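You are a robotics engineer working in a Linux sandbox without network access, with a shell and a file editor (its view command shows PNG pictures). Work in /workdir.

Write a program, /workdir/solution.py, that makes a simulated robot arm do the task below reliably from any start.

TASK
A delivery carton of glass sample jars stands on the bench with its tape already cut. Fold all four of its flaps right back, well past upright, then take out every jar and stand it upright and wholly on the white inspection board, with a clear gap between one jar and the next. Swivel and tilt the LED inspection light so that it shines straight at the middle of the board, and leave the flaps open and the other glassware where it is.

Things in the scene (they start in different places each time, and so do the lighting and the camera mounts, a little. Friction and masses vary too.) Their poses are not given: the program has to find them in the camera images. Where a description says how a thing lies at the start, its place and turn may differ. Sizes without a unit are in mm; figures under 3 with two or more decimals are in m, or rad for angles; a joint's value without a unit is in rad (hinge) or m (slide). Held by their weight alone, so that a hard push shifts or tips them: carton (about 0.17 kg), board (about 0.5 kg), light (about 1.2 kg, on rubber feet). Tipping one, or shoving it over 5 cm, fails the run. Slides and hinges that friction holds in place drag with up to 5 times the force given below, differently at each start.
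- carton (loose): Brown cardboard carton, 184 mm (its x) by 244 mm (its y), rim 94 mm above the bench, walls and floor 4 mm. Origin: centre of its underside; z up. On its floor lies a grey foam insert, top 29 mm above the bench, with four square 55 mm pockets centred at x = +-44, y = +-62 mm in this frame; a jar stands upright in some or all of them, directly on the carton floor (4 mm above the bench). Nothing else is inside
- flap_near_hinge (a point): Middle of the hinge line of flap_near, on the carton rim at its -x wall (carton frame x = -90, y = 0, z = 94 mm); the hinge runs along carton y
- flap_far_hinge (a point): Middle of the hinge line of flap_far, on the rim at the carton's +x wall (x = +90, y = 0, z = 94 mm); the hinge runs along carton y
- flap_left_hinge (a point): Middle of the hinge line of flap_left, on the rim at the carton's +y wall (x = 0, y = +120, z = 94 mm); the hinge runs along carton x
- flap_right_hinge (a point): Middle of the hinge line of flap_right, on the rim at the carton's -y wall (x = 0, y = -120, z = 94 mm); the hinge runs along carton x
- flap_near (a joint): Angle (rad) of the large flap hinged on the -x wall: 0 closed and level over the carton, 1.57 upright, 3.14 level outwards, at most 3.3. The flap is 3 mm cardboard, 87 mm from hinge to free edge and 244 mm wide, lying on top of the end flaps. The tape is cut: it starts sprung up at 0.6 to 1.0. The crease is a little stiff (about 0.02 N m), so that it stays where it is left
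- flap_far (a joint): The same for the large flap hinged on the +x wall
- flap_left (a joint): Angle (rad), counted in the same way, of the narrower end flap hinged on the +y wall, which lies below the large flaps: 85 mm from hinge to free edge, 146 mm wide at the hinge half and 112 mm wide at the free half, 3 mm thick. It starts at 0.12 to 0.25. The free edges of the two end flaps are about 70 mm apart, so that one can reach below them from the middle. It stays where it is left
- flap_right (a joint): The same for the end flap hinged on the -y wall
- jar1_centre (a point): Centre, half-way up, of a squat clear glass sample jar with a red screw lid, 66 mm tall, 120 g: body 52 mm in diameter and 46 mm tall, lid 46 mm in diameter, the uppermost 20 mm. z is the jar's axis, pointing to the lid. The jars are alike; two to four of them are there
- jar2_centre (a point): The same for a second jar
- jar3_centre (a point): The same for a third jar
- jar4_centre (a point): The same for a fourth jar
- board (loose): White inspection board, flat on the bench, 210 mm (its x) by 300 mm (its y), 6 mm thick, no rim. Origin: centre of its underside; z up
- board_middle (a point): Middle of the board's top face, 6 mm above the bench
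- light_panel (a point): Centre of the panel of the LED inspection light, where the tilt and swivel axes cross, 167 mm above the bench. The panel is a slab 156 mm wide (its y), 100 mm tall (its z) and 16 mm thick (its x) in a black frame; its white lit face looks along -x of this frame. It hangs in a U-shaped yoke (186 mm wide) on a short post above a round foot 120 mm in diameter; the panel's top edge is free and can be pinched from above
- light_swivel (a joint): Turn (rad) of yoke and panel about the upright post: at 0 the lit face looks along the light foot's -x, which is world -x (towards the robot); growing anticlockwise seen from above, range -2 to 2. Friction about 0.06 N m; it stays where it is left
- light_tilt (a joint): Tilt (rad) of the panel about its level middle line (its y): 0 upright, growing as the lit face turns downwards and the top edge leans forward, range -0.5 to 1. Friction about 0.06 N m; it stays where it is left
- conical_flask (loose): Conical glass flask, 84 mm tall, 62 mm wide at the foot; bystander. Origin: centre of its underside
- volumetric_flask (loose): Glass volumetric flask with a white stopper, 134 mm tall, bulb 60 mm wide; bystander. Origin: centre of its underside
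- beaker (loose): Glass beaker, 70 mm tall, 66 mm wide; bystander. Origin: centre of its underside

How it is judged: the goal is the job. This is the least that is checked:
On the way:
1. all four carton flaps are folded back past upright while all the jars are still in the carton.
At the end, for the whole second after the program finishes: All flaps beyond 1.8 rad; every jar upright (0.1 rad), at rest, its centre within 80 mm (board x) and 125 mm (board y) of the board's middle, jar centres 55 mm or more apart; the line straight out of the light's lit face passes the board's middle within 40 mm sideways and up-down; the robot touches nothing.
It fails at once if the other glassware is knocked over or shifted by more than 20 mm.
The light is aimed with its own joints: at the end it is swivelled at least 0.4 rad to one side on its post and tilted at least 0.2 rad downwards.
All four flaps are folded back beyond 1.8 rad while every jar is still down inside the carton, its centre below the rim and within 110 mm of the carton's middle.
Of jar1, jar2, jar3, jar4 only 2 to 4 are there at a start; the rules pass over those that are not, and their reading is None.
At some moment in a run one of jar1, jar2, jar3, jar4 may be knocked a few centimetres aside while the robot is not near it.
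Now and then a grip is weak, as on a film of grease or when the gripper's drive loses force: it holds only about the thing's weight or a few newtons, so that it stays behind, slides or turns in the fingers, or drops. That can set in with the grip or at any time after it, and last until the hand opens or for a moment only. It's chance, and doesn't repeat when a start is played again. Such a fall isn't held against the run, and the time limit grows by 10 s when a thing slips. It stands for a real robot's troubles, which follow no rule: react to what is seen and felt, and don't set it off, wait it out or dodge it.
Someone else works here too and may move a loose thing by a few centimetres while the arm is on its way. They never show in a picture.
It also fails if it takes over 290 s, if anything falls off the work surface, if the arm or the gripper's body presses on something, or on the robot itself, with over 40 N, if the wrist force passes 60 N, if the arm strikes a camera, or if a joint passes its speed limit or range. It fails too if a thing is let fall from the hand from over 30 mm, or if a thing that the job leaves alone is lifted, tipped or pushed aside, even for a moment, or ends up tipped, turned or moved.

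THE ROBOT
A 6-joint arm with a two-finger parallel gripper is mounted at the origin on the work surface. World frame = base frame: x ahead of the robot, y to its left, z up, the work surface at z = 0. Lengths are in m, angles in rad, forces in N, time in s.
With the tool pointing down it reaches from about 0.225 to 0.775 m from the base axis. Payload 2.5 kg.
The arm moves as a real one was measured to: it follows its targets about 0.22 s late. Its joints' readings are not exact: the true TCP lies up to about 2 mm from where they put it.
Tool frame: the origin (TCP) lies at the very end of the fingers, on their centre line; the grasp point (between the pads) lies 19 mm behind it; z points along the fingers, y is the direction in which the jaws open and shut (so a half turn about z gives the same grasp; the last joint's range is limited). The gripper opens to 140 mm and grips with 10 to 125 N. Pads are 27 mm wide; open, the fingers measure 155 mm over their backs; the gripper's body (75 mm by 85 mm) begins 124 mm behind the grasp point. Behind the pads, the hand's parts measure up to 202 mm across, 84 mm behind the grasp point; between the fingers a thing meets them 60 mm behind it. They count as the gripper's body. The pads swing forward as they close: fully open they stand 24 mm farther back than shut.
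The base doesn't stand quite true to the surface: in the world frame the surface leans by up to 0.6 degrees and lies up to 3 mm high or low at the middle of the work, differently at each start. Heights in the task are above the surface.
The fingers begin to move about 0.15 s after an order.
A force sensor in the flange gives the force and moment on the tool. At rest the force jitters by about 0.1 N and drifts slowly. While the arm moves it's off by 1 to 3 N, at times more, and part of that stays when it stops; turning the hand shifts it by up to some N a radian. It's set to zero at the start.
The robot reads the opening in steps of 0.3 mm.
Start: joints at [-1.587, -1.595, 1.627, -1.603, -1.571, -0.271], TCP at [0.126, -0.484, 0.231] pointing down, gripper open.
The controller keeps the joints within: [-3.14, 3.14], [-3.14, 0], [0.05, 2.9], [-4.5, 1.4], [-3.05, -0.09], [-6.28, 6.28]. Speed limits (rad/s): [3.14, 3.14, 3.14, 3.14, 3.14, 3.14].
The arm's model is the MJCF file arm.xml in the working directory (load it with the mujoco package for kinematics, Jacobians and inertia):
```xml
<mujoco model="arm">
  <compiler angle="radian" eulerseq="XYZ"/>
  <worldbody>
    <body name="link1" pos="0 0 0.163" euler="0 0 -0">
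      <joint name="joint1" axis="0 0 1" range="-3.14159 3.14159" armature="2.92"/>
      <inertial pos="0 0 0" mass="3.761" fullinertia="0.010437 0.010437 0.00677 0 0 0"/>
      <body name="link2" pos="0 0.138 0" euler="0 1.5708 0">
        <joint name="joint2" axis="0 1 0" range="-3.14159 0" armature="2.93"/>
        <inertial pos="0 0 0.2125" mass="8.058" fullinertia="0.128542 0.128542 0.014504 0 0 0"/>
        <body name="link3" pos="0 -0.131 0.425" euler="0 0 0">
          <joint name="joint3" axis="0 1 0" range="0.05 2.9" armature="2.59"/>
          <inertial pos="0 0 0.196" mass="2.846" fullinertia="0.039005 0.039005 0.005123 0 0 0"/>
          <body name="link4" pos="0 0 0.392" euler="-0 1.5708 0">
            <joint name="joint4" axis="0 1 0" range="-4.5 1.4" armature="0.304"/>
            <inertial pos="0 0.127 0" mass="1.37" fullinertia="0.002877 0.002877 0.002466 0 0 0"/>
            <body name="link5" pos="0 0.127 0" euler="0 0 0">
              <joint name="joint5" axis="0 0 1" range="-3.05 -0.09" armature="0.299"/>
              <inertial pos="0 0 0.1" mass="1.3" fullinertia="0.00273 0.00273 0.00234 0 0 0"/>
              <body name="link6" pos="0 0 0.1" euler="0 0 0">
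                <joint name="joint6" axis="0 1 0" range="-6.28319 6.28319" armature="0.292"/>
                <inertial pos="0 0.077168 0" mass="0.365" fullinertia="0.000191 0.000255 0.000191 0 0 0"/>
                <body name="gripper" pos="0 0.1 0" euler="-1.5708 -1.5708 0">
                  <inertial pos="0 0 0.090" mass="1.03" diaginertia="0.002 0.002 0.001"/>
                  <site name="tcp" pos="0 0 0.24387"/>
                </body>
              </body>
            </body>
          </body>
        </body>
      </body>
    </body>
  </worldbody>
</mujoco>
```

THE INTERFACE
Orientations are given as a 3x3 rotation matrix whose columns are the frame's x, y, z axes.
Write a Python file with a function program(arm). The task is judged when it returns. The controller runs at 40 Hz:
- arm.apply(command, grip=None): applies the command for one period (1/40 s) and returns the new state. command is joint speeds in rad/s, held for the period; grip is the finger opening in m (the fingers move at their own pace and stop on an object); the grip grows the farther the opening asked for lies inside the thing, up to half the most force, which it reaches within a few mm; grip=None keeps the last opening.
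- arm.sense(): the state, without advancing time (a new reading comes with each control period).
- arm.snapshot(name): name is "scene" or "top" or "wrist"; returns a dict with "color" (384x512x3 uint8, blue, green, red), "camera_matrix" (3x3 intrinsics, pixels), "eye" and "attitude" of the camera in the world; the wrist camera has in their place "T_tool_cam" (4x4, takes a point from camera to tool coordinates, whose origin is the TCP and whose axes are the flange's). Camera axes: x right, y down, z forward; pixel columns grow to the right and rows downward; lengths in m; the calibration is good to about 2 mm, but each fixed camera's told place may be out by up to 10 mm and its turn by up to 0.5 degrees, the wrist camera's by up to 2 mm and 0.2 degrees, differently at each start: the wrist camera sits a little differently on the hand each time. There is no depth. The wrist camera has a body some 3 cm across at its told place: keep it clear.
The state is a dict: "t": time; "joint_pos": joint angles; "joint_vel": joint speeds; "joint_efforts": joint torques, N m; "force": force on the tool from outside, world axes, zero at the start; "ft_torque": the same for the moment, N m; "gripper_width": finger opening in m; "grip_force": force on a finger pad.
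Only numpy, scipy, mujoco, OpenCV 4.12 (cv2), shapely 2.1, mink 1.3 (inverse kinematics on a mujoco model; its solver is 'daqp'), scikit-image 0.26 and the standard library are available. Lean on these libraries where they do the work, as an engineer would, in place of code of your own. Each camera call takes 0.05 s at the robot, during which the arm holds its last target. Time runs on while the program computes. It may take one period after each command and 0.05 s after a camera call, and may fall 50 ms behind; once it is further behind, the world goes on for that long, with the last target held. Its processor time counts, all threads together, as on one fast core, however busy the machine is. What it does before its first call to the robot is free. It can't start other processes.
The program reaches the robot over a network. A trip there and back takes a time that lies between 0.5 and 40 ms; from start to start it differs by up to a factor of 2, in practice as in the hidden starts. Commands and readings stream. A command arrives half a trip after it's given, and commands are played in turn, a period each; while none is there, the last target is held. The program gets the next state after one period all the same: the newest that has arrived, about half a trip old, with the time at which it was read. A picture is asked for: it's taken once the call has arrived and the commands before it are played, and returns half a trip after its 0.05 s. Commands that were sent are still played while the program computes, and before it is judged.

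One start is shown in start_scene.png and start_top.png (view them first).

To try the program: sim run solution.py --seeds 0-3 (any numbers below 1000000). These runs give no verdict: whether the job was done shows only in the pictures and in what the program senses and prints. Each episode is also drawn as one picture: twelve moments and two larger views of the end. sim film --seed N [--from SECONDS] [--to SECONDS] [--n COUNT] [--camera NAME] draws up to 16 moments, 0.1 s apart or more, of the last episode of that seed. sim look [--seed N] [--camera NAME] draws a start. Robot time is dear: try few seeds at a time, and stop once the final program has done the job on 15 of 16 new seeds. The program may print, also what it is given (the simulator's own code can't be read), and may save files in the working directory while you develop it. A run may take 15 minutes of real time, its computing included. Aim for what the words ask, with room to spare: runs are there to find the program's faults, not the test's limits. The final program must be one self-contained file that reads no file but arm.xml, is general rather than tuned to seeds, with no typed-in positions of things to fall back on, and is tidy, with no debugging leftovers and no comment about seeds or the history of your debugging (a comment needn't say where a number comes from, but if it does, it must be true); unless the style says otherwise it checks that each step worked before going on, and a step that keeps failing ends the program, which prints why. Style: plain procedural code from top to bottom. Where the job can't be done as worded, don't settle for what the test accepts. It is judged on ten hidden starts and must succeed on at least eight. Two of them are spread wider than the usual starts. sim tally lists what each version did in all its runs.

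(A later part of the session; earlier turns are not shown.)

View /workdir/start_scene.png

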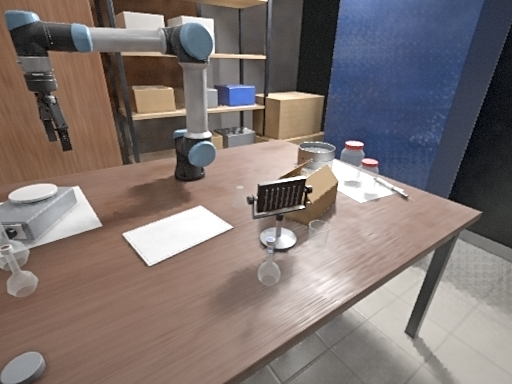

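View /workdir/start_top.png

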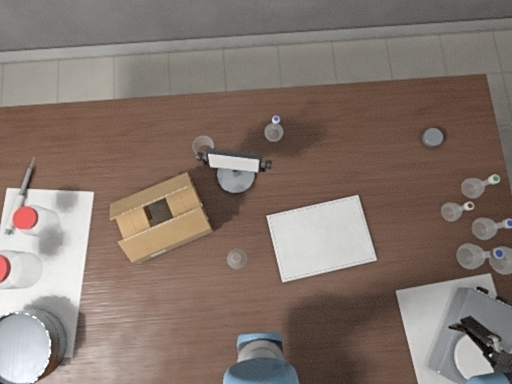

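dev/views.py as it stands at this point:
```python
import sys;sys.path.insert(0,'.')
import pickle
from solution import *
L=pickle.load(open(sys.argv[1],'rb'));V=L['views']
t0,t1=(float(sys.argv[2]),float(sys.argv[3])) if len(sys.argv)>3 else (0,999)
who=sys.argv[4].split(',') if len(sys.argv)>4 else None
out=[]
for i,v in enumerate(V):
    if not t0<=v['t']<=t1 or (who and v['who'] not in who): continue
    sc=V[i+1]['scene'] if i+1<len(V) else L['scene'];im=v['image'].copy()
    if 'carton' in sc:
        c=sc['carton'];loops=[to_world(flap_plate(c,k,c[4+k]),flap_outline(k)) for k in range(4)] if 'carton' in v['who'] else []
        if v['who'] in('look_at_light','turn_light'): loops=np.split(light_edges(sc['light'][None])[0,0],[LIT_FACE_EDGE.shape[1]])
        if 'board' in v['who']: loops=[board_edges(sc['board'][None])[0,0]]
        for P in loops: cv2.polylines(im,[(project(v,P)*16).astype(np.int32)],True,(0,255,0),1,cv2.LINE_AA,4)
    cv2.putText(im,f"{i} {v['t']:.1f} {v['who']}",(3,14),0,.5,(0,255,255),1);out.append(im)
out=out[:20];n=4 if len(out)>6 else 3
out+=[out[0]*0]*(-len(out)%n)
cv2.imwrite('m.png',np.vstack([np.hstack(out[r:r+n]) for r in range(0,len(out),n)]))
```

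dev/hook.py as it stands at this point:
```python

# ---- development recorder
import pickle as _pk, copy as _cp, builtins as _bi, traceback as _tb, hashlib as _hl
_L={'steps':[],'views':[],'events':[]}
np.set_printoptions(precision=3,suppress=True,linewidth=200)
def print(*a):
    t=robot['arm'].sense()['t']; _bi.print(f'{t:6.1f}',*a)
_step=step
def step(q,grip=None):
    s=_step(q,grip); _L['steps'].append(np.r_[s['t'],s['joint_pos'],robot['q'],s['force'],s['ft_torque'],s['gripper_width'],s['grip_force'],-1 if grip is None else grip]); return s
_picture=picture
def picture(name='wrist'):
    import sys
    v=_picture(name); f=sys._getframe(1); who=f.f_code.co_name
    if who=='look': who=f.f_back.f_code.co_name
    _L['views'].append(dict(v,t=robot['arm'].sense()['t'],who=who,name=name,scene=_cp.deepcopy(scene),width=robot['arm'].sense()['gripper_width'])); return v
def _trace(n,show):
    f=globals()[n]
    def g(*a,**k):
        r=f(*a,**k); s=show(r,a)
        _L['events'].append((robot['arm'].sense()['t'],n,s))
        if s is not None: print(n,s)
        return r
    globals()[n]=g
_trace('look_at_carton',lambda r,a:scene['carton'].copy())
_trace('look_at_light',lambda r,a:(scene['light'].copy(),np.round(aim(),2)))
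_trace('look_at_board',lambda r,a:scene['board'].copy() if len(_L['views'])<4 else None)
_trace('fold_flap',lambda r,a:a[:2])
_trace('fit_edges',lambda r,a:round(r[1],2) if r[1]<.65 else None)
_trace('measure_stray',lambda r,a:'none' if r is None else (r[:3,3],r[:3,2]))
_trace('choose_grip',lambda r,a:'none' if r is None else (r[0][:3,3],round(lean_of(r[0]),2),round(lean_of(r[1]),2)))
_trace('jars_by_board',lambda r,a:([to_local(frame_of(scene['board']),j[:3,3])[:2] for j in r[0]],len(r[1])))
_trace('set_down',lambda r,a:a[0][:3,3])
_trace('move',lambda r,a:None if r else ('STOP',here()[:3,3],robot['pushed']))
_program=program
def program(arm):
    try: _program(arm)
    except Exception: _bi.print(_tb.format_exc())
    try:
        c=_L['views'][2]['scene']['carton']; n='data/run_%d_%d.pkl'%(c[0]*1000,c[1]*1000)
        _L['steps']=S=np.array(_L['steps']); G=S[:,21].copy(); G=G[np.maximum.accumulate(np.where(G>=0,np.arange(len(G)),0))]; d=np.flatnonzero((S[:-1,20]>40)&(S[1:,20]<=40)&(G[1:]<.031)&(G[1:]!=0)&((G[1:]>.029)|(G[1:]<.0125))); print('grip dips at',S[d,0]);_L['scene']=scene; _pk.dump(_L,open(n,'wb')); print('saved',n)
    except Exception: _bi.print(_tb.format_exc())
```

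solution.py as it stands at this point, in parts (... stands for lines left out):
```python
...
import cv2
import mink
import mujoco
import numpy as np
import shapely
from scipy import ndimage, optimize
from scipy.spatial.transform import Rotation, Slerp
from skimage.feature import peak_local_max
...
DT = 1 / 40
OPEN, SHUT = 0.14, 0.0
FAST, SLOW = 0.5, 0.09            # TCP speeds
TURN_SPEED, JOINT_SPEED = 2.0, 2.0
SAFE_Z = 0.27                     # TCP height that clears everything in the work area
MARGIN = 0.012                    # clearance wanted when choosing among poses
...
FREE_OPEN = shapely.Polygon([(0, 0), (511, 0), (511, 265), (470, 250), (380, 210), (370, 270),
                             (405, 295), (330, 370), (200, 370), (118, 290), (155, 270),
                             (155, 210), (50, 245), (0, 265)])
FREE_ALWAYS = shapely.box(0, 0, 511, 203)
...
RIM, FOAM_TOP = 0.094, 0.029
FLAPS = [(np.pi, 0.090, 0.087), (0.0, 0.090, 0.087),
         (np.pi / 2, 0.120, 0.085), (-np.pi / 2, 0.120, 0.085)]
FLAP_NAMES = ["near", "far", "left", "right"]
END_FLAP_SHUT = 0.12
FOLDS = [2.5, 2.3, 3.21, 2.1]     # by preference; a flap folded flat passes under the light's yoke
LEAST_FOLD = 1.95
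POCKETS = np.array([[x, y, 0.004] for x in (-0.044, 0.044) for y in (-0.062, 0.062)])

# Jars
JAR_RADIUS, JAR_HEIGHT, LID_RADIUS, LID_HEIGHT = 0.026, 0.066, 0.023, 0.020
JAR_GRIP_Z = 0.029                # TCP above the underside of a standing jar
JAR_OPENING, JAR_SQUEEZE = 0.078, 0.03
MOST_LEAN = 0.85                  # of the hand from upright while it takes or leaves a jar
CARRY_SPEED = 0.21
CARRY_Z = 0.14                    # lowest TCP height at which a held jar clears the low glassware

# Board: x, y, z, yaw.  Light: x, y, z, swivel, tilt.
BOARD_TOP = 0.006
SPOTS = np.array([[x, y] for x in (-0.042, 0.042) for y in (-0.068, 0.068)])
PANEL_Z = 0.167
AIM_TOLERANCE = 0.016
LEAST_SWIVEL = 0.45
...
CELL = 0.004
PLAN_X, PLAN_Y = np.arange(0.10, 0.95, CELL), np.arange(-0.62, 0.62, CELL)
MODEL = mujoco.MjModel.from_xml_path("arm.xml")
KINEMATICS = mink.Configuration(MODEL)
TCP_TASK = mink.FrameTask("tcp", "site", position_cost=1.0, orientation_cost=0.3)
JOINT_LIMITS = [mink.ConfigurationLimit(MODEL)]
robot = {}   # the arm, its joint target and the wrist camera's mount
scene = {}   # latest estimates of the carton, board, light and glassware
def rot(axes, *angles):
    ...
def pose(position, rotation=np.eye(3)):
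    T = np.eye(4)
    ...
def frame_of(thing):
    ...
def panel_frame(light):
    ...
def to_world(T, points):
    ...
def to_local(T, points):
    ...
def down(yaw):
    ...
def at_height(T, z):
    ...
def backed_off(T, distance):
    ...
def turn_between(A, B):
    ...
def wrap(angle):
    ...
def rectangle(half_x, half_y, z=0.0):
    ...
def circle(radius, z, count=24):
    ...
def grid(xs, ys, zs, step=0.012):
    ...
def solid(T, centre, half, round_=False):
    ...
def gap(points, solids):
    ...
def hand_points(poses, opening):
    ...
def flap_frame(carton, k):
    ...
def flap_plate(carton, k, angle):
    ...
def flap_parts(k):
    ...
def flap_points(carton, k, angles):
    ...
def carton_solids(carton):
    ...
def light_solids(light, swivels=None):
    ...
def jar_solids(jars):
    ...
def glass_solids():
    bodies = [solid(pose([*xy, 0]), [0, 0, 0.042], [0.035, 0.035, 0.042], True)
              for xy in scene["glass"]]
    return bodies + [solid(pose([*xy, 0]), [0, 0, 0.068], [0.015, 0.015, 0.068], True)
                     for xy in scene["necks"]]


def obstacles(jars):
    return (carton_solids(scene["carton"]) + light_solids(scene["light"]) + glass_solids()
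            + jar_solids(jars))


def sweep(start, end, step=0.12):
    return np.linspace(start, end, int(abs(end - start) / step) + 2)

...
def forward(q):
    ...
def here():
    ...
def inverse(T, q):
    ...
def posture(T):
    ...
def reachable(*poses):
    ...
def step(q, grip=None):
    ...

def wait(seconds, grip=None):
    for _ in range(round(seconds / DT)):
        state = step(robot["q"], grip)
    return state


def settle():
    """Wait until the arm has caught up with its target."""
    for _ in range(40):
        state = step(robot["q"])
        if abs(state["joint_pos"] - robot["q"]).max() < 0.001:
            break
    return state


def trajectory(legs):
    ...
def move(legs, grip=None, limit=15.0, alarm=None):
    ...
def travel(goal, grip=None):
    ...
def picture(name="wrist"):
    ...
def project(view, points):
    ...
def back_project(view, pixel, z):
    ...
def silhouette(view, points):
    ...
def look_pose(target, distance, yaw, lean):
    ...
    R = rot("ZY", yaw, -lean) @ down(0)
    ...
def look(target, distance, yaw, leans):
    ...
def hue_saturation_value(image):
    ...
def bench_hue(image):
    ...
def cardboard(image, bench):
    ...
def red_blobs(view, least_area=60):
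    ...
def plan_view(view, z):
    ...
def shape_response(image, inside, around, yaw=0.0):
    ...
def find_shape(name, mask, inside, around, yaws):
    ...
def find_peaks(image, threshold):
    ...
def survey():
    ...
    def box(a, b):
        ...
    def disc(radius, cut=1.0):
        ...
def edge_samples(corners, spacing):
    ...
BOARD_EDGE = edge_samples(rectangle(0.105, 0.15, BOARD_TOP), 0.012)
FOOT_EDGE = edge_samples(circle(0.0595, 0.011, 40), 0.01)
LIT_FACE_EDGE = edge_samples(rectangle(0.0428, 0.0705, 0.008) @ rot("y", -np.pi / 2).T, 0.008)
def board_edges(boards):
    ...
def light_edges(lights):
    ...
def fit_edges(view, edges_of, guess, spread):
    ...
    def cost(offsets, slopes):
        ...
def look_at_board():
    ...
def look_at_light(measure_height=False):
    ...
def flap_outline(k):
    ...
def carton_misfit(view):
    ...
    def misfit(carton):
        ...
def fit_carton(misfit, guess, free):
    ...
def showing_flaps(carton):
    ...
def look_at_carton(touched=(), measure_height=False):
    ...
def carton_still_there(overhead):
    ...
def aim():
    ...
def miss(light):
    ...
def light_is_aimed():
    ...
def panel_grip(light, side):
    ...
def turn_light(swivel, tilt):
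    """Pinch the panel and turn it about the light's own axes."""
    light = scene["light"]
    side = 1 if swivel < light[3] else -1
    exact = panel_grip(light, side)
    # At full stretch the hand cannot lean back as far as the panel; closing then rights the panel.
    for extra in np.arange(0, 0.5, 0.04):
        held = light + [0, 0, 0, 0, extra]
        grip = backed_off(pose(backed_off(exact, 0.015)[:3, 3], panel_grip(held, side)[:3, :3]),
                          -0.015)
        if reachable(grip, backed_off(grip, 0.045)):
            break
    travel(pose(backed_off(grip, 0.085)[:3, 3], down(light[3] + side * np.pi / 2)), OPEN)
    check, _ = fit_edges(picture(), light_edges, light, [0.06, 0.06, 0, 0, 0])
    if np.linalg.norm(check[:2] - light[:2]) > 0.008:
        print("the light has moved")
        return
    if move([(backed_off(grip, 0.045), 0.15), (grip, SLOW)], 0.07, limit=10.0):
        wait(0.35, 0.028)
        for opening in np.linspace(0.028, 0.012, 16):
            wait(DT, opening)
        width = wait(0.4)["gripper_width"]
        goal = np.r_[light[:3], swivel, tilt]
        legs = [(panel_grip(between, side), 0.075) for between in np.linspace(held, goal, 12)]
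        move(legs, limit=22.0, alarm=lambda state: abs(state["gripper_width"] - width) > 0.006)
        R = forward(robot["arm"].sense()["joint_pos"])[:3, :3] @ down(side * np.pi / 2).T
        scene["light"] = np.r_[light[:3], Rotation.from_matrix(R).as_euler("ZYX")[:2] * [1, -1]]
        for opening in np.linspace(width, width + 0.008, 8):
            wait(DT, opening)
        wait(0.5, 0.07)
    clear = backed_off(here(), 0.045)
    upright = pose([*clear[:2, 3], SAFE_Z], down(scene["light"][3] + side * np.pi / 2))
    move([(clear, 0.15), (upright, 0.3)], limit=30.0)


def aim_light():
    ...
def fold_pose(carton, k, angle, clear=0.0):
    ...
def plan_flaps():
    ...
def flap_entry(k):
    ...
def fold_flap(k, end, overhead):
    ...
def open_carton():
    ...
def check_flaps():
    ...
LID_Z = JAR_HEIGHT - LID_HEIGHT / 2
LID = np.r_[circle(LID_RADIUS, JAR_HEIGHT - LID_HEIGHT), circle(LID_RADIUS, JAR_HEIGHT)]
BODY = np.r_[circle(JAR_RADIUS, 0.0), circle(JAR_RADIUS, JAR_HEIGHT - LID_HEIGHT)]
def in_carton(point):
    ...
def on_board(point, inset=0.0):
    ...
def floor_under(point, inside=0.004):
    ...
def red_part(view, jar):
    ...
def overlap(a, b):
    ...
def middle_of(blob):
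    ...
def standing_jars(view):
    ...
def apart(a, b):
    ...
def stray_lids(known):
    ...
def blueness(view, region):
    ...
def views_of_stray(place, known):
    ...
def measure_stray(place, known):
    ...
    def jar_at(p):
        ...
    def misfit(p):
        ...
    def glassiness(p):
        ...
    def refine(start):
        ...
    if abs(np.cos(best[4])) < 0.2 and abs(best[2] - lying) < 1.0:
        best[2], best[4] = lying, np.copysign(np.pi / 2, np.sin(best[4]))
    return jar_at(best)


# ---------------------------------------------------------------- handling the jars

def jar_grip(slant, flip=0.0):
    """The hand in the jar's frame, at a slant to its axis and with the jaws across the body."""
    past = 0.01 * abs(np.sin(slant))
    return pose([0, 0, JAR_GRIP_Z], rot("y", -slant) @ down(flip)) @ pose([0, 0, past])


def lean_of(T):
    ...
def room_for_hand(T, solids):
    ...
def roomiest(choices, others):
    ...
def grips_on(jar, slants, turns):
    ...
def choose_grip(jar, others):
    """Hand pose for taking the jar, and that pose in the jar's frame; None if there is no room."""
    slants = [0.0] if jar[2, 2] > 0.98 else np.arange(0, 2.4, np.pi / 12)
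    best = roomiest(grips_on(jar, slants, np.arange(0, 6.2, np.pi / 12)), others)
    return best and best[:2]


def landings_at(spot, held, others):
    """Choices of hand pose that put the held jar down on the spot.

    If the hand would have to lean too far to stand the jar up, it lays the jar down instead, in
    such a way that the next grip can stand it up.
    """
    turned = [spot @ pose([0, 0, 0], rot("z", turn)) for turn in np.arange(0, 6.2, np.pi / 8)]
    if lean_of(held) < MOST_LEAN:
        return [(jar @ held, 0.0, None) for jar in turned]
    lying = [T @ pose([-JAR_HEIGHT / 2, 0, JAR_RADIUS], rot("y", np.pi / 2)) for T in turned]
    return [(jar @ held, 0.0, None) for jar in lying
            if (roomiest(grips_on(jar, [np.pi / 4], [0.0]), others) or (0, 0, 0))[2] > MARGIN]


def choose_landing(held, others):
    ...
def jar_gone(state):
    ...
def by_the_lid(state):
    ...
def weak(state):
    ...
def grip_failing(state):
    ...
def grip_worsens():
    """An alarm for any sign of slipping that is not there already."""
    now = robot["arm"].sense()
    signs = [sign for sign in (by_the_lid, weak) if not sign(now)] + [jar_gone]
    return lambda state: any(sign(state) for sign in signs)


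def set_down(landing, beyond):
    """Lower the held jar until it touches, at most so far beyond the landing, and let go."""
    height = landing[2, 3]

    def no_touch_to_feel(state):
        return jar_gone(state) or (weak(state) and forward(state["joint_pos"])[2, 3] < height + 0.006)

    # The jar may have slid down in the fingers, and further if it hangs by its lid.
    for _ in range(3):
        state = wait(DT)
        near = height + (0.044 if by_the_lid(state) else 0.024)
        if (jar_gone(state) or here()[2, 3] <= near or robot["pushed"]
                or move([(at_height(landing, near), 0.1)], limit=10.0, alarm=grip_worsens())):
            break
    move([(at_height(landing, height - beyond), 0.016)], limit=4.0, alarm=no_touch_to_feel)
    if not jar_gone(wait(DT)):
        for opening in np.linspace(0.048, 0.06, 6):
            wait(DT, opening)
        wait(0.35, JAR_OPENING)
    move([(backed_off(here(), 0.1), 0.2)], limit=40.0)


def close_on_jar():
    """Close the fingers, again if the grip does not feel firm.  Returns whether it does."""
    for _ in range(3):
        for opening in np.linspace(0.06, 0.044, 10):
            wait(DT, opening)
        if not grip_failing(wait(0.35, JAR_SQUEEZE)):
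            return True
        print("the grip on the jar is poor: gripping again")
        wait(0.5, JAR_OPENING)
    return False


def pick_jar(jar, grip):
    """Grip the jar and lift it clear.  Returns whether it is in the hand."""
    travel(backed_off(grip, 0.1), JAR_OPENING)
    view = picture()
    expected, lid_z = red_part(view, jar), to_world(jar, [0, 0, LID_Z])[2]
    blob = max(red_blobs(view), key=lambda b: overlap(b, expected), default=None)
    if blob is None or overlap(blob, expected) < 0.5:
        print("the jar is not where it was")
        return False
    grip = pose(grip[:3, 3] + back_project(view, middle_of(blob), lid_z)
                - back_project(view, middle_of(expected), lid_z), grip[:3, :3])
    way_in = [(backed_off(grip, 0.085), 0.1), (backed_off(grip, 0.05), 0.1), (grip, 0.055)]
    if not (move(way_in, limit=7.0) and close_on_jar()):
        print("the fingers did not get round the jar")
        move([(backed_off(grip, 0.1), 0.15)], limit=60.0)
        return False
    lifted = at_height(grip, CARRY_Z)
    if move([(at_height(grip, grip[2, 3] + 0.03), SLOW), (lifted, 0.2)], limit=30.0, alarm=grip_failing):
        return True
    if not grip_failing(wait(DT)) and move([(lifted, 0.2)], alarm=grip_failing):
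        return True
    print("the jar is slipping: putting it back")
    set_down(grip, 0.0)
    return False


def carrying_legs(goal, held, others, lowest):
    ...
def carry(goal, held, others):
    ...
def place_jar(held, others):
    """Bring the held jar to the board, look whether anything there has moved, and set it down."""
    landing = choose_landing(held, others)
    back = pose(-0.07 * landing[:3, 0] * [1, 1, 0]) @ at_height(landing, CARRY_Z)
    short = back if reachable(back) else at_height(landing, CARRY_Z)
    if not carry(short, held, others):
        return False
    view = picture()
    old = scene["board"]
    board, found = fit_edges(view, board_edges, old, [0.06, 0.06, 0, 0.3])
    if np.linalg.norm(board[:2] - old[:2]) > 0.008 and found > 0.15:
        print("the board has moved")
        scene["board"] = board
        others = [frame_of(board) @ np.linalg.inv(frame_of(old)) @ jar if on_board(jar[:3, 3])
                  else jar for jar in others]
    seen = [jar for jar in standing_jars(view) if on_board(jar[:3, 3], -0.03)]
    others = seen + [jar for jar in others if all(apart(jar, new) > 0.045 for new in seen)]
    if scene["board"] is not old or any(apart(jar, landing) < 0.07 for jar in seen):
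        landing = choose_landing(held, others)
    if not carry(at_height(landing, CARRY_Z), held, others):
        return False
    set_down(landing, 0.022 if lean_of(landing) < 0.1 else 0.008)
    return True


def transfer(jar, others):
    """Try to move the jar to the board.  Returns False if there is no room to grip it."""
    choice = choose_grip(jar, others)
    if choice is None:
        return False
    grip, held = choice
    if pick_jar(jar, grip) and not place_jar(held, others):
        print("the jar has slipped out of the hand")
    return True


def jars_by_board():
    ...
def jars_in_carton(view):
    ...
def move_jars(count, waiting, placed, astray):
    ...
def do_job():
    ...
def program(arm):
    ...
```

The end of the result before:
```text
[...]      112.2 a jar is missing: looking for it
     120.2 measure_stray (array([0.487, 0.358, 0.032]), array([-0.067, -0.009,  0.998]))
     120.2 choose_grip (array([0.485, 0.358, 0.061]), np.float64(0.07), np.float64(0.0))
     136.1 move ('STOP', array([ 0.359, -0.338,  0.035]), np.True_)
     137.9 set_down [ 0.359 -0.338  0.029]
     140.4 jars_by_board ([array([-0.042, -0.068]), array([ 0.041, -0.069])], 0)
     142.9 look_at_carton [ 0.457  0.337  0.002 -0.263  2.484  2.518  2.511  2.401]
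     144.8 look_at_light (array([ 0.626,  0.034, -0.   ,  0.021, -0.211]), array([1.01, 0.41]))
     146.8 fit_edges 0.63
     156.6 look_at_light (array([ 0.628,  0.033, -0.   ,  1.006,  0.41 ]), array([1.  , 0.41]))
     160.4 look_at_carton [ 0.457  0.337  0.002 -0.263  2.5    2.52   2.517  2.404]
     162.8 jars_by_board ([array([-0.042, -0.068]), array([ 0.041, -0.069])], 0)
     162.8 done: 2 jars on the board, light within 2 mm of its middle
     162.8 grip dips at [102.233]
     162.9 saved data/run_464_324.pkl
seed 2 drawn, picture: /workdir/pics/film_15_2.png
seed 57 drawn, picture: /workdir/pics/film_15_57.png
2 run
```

```bash
cd /workdir; cp data/run_552_180.pkl data/stray57b.pkl; python dev/views.py data/run_552_180.pkl 180 191 views_of_stray,look_at_carton,look_at_board,stray_lids
```

View /workdir/m.png

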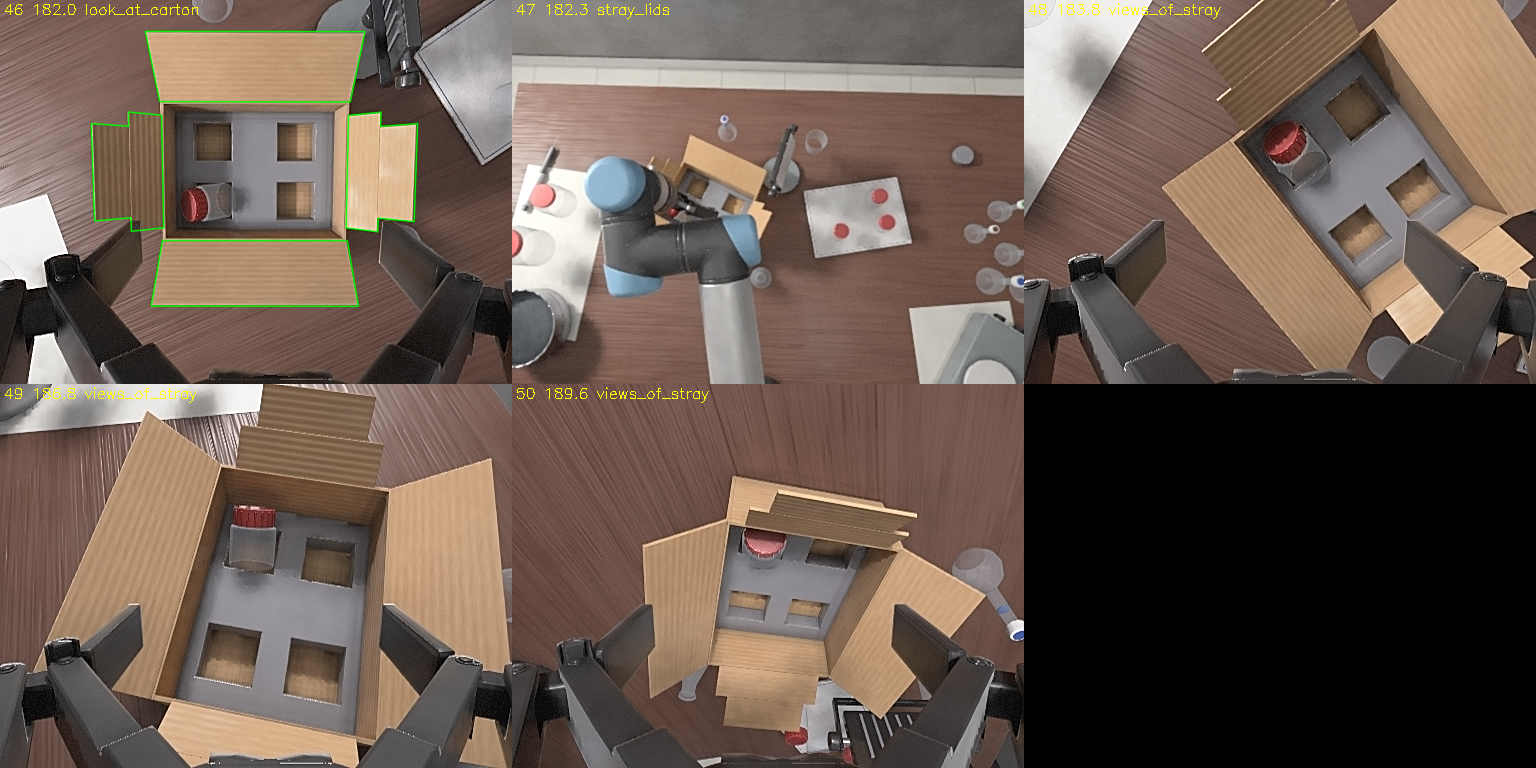

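```bash
cd /workdir; python - <<'EOF'
s=open('solution.py').read()
def rep(a,b):
    global s
    assert s.count(a)==1,(s.count(a),a)
    s=s.replace(a,b)
def between(a,b,new):
    global s
    i=s.index(a);j=s.index(b,i);s=s[:i]+new+s[j:]
rep("JAR_OPENING, JAR_SQUEEZE = 0.078, 0.03","JAR_OPENING, TIGHT_OPENING, JAR_SQUEEZE = 0.078, 0.063, 0.03")
rep('''def obstacles(jars):
    return (carton_solids(scene["carton"]) + light_solids(scene["light"]) + glass_solids()
            + jar_solids(jars))''','''def obstacles(jars, flaps_give=False):
    carton = np.r_[scene["carton"][:4], [np.pi] * 4] if flaps_give else scene["carton"]
    return carton_solids(carton) + light_solids(scene["light"]) + glass_solids() + jar_solids(jars)''')
between('def jar_grip','def landings_at','''def jar_grip(slant, flip, height):
    """The hand in the jar's frame, at a slant to its axis and with the jaws across the body."""
    past = 0.009 * abs(np.sin(slant))
    return pose([0, 0, height], rot("y", -slant) @ down(flip)) @ pose([0, 0, past])


def lean_of(T):
    return np.arccos(np.clip(-T[2, 2], -1, 1))


def roomiest(choices, others, opening=JAR_OPENING):
    """Of choices (hand pose, cost, tag), the reachable one with enough room and the least cost.

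    Returns its pose, tag and clearance, or None.
    """
    solids = obstacles(others, flaps_give=opening < JAR_OPENING)
    hand = hand_points([pose([0, 0, -back]) for back in (0, 0.035, 0.1)], opening)
    ranked = []
    for T, cost, tag in choices:
        points = to_world(T, hand)
        if lean_of(T) > MOST_LEAN or points[:, 2].min() < floor_under(T[:3, 3], FOAM_TOP) + 0.001:
            continue
        room = gap(points, solids)
        twist = abs(wrap(np.arctan2(T[1, 0], T[0, 0]) - np.arctan2(T[1, 3], T[0, 3])))
        if room > (0.003 if opening == JAR_OPENING else 0.0):
            ranked.append((cost + 0.002 * twist - min(room, MARGIN), T, tag, room))
    for _, T, tag, room in sorted(ranked, key=lambda choice: choice[0]):
        hover = backed_off(T, 0.1)
        descent = [at_height(hover, z) for z in np.linspace(hover[2, 3], SAFE_Z, 4)]
        if gap(hand_points(descent, opening), solids) > 0.003 and reachable(T, descent[-1]):
            return T, tag, room
    return None


def grips_on(jar, slants, turns, height=JAR_GRIP_Z):
    """Choices of grip on a jar; each one's tag is the hand's pose in the jar's frame."""
    grips = [(jar_grip(slant, flip, height), 0.002 * slant + 0.008 * (slant > MOST_LEAN))
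             for slant in slants for flip in ([0.0, np.pi] if slant else [0.0])]
    turned = [jar @ pose([0, 0, 0], rot("z", turn)) for turn in turns]
    return [(T @ held, cost, held) for T in turned for held, cost in grips]


def choose_grip(jar, others):
    """Hand pose for taking the jar, that pose in the jar's frame, and the opening; or None."""
    slants = [0.0] if jar[2, 2] > 0.98 else np.arange(0, 2.4, np.pi / 12)
    for height in (JAR_GRIP_Z, 0.039):
        choices = grips_on(jar, slants, np.arange(0, 6.2, np.pi / 12), height)
        for opening in (JAR_OPENING, TIGHT_OPENING):
            best = roomiest(choices, others, opening)
            if best:
                return best[0], best[1], opening
    return None


''')
rep('''def set_down(landing, beyond):''','''def set_down(landing, beyond, opening):''')
rep('''        for opening in np.linspace(0.048, 0.06, 6):
            wait(DT, opening)
        wait(0.35, JAR_OPENING)''','''        ease_fingers(0.048, 0.06, 0.15)
        wait(0.35, opening)''')
rep("def close_on_jar():","def close_on_jar(opening):")
rep('''        for opening in np.linspace(0.06, 0.044, 10):
            wait(DT, opening)
''','''        ease_fingers(0.06, 0.044, 0.25)
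''')
rep("wait(0.5, JAR_OPENING)","wait(0.5, opening)")
rep("def pick_jar(jar, grip):","def pick_jar(jar, grip, opening):")
rep("travel(backed_off(grip, 0.1), JAR_OPENING)","travel(backed_off(grip, 0.1), opening)")
rep("close_on_jar()):","close_on_jar(opening)):")
rep("set_down(grip, 0.0)","set_down(grip, 0.0, opening)")
rep("else 0.008)","else 0.008, JAR_OPENING)")
rep('''    grip, held = choice
    if pick_jar(jar, grip) and''','''    grip, held, opening = choice
    if pick_jar(jar, grip, opening) and''')
rep('''        for opening in np.linspace(0.028, 0.012, 16):
            wait(DT, opening)
''','''        ease_fingers(0.028, 0.012, 0.4)
''')
rep('''        for opening in np.linspace(width, width + 0.008, 8):
            wait(DT, opening)
''','''        ease_fingers(width, width + 0.008, 0.2)
''')
rep('''def settle():''','''def ease_fingers(start, end, seconds):
    for opening in np.linspace(start, end, round(seconds / DT)):
        step(robot["q"], opening)


def settle():''')
open('solution.py','w').write(s)
h=open('dev/hook.py').read()
h=h.replace("(r[0][:3,3],round(lean_of(r[0]),2),round(lean_of(r[1]),2))","(r[0][:3,3],np.array([lean_of(r[0]),lean_of(r[1]),r[2]]))")
open('dev/hook.py','w').write(h)
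EOF
cat > dev/t.py <<'EOF'
import sys;sys.path.insert(0,'.')
import pickle,time,solution as s
from solution import *
np.set_printoptions(precision=3,suppress=True,linewidth=200)
L=pickle.load(open('data/stray57b.pkl','rb'));V=L['views'];scene.update(L['scene']);robot['q']=L['steps'][-1,7:13]
s.views_of_stray=lambda p,k:[(V[i],max([b for b in red_blobs(V[i]) if abs(b.centroid.y-145)<40],key=lambda b:b.area)) for i in (48,49,50)]
j=measure_stray(np.array([.5,.25,.04]),[]);C=frame_of(scene['carton']);print((np.linalg.inv(C)@j)[:3,2:].T)
t=time.time();g=choose_grip(j,[]);print(g and (lean_of(g[0]),lean_of(g[1]),g[2]),time.time()-t)
if g: t=time.time();print(choose_landing(g[1],[]),time.time()-t)
rng=np.random.default_rng(0)
for name in('foam','pocket','bench'):
  ok=n=0;tt=0
  while n<30:
    h=rng.uniform(0,6.28)
    if name=='foam': j=C@pose([rng.uniform(-.06,.06),rng.uniform(-.09,.09),.055],rot('ZY',h,np.pi/2))@pose([0,0,-.033])
    elif name=='pocket': j=C@pose(POCKETS[n%4]+[0,0,.038],rot('ZY',rng.integers(4)*np.pi/2+rng.normal()*.08,rng.uniform(.3,1.1)))@pose([0,0,-.024])
    else: j=pose([rng.uniform(.25,.65),rng.uniform(-.45,.1),.027],rot('ZY',h,np.pi/2))@pose([0,0,-.033]); j[2,3]=floor_under(j[:3,3])+.026
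    if gap(to_world(j,np.r_[BODY,LID]),obstacles([]))<0 or (name=='bench' and in_carton(j[:3,3])):continue
    n+=1;t=time.time();g=choose_grip(j,[])
    if g:
        try: choose_landing(g[1],[]);ok+=1
        except RuntimeError as e: print(e,lean_of(g[1]))
    else: print('  none',name,(np.linalg.inv(C)@j)[:3,2:].T.ravel())
    tt=max(tt,time.time()-t)
  print(name,ok,n,tt)
EOF
python dev/t.py
```

```text
[[-0.126  0.899  0.419]
 [-0.041  0.035  0.028]]
(np.float64(0.17011421549046457), np.float64(1.308996938995747), 0.063) 0.07030653953552246
[[-0.37  -0.924  0.099  0.521]
 [-0.892  0.383  0.239 -0.346]
 [-0.259  0.    -0.966  0.022]
 [ 0.     0.     0.     1.   ]] 0.212263822555542
  none foam [ 0.313  0.95   0.     0.043 -0.056  0.055]
foam 29 30 0.38989782333374023
pocket 30 30 0.3018026351928711
  none bench [ 0.084  0.996  0.    -0.05  -0.289  0.019]
bench 29 30 0.5053377151489258
```

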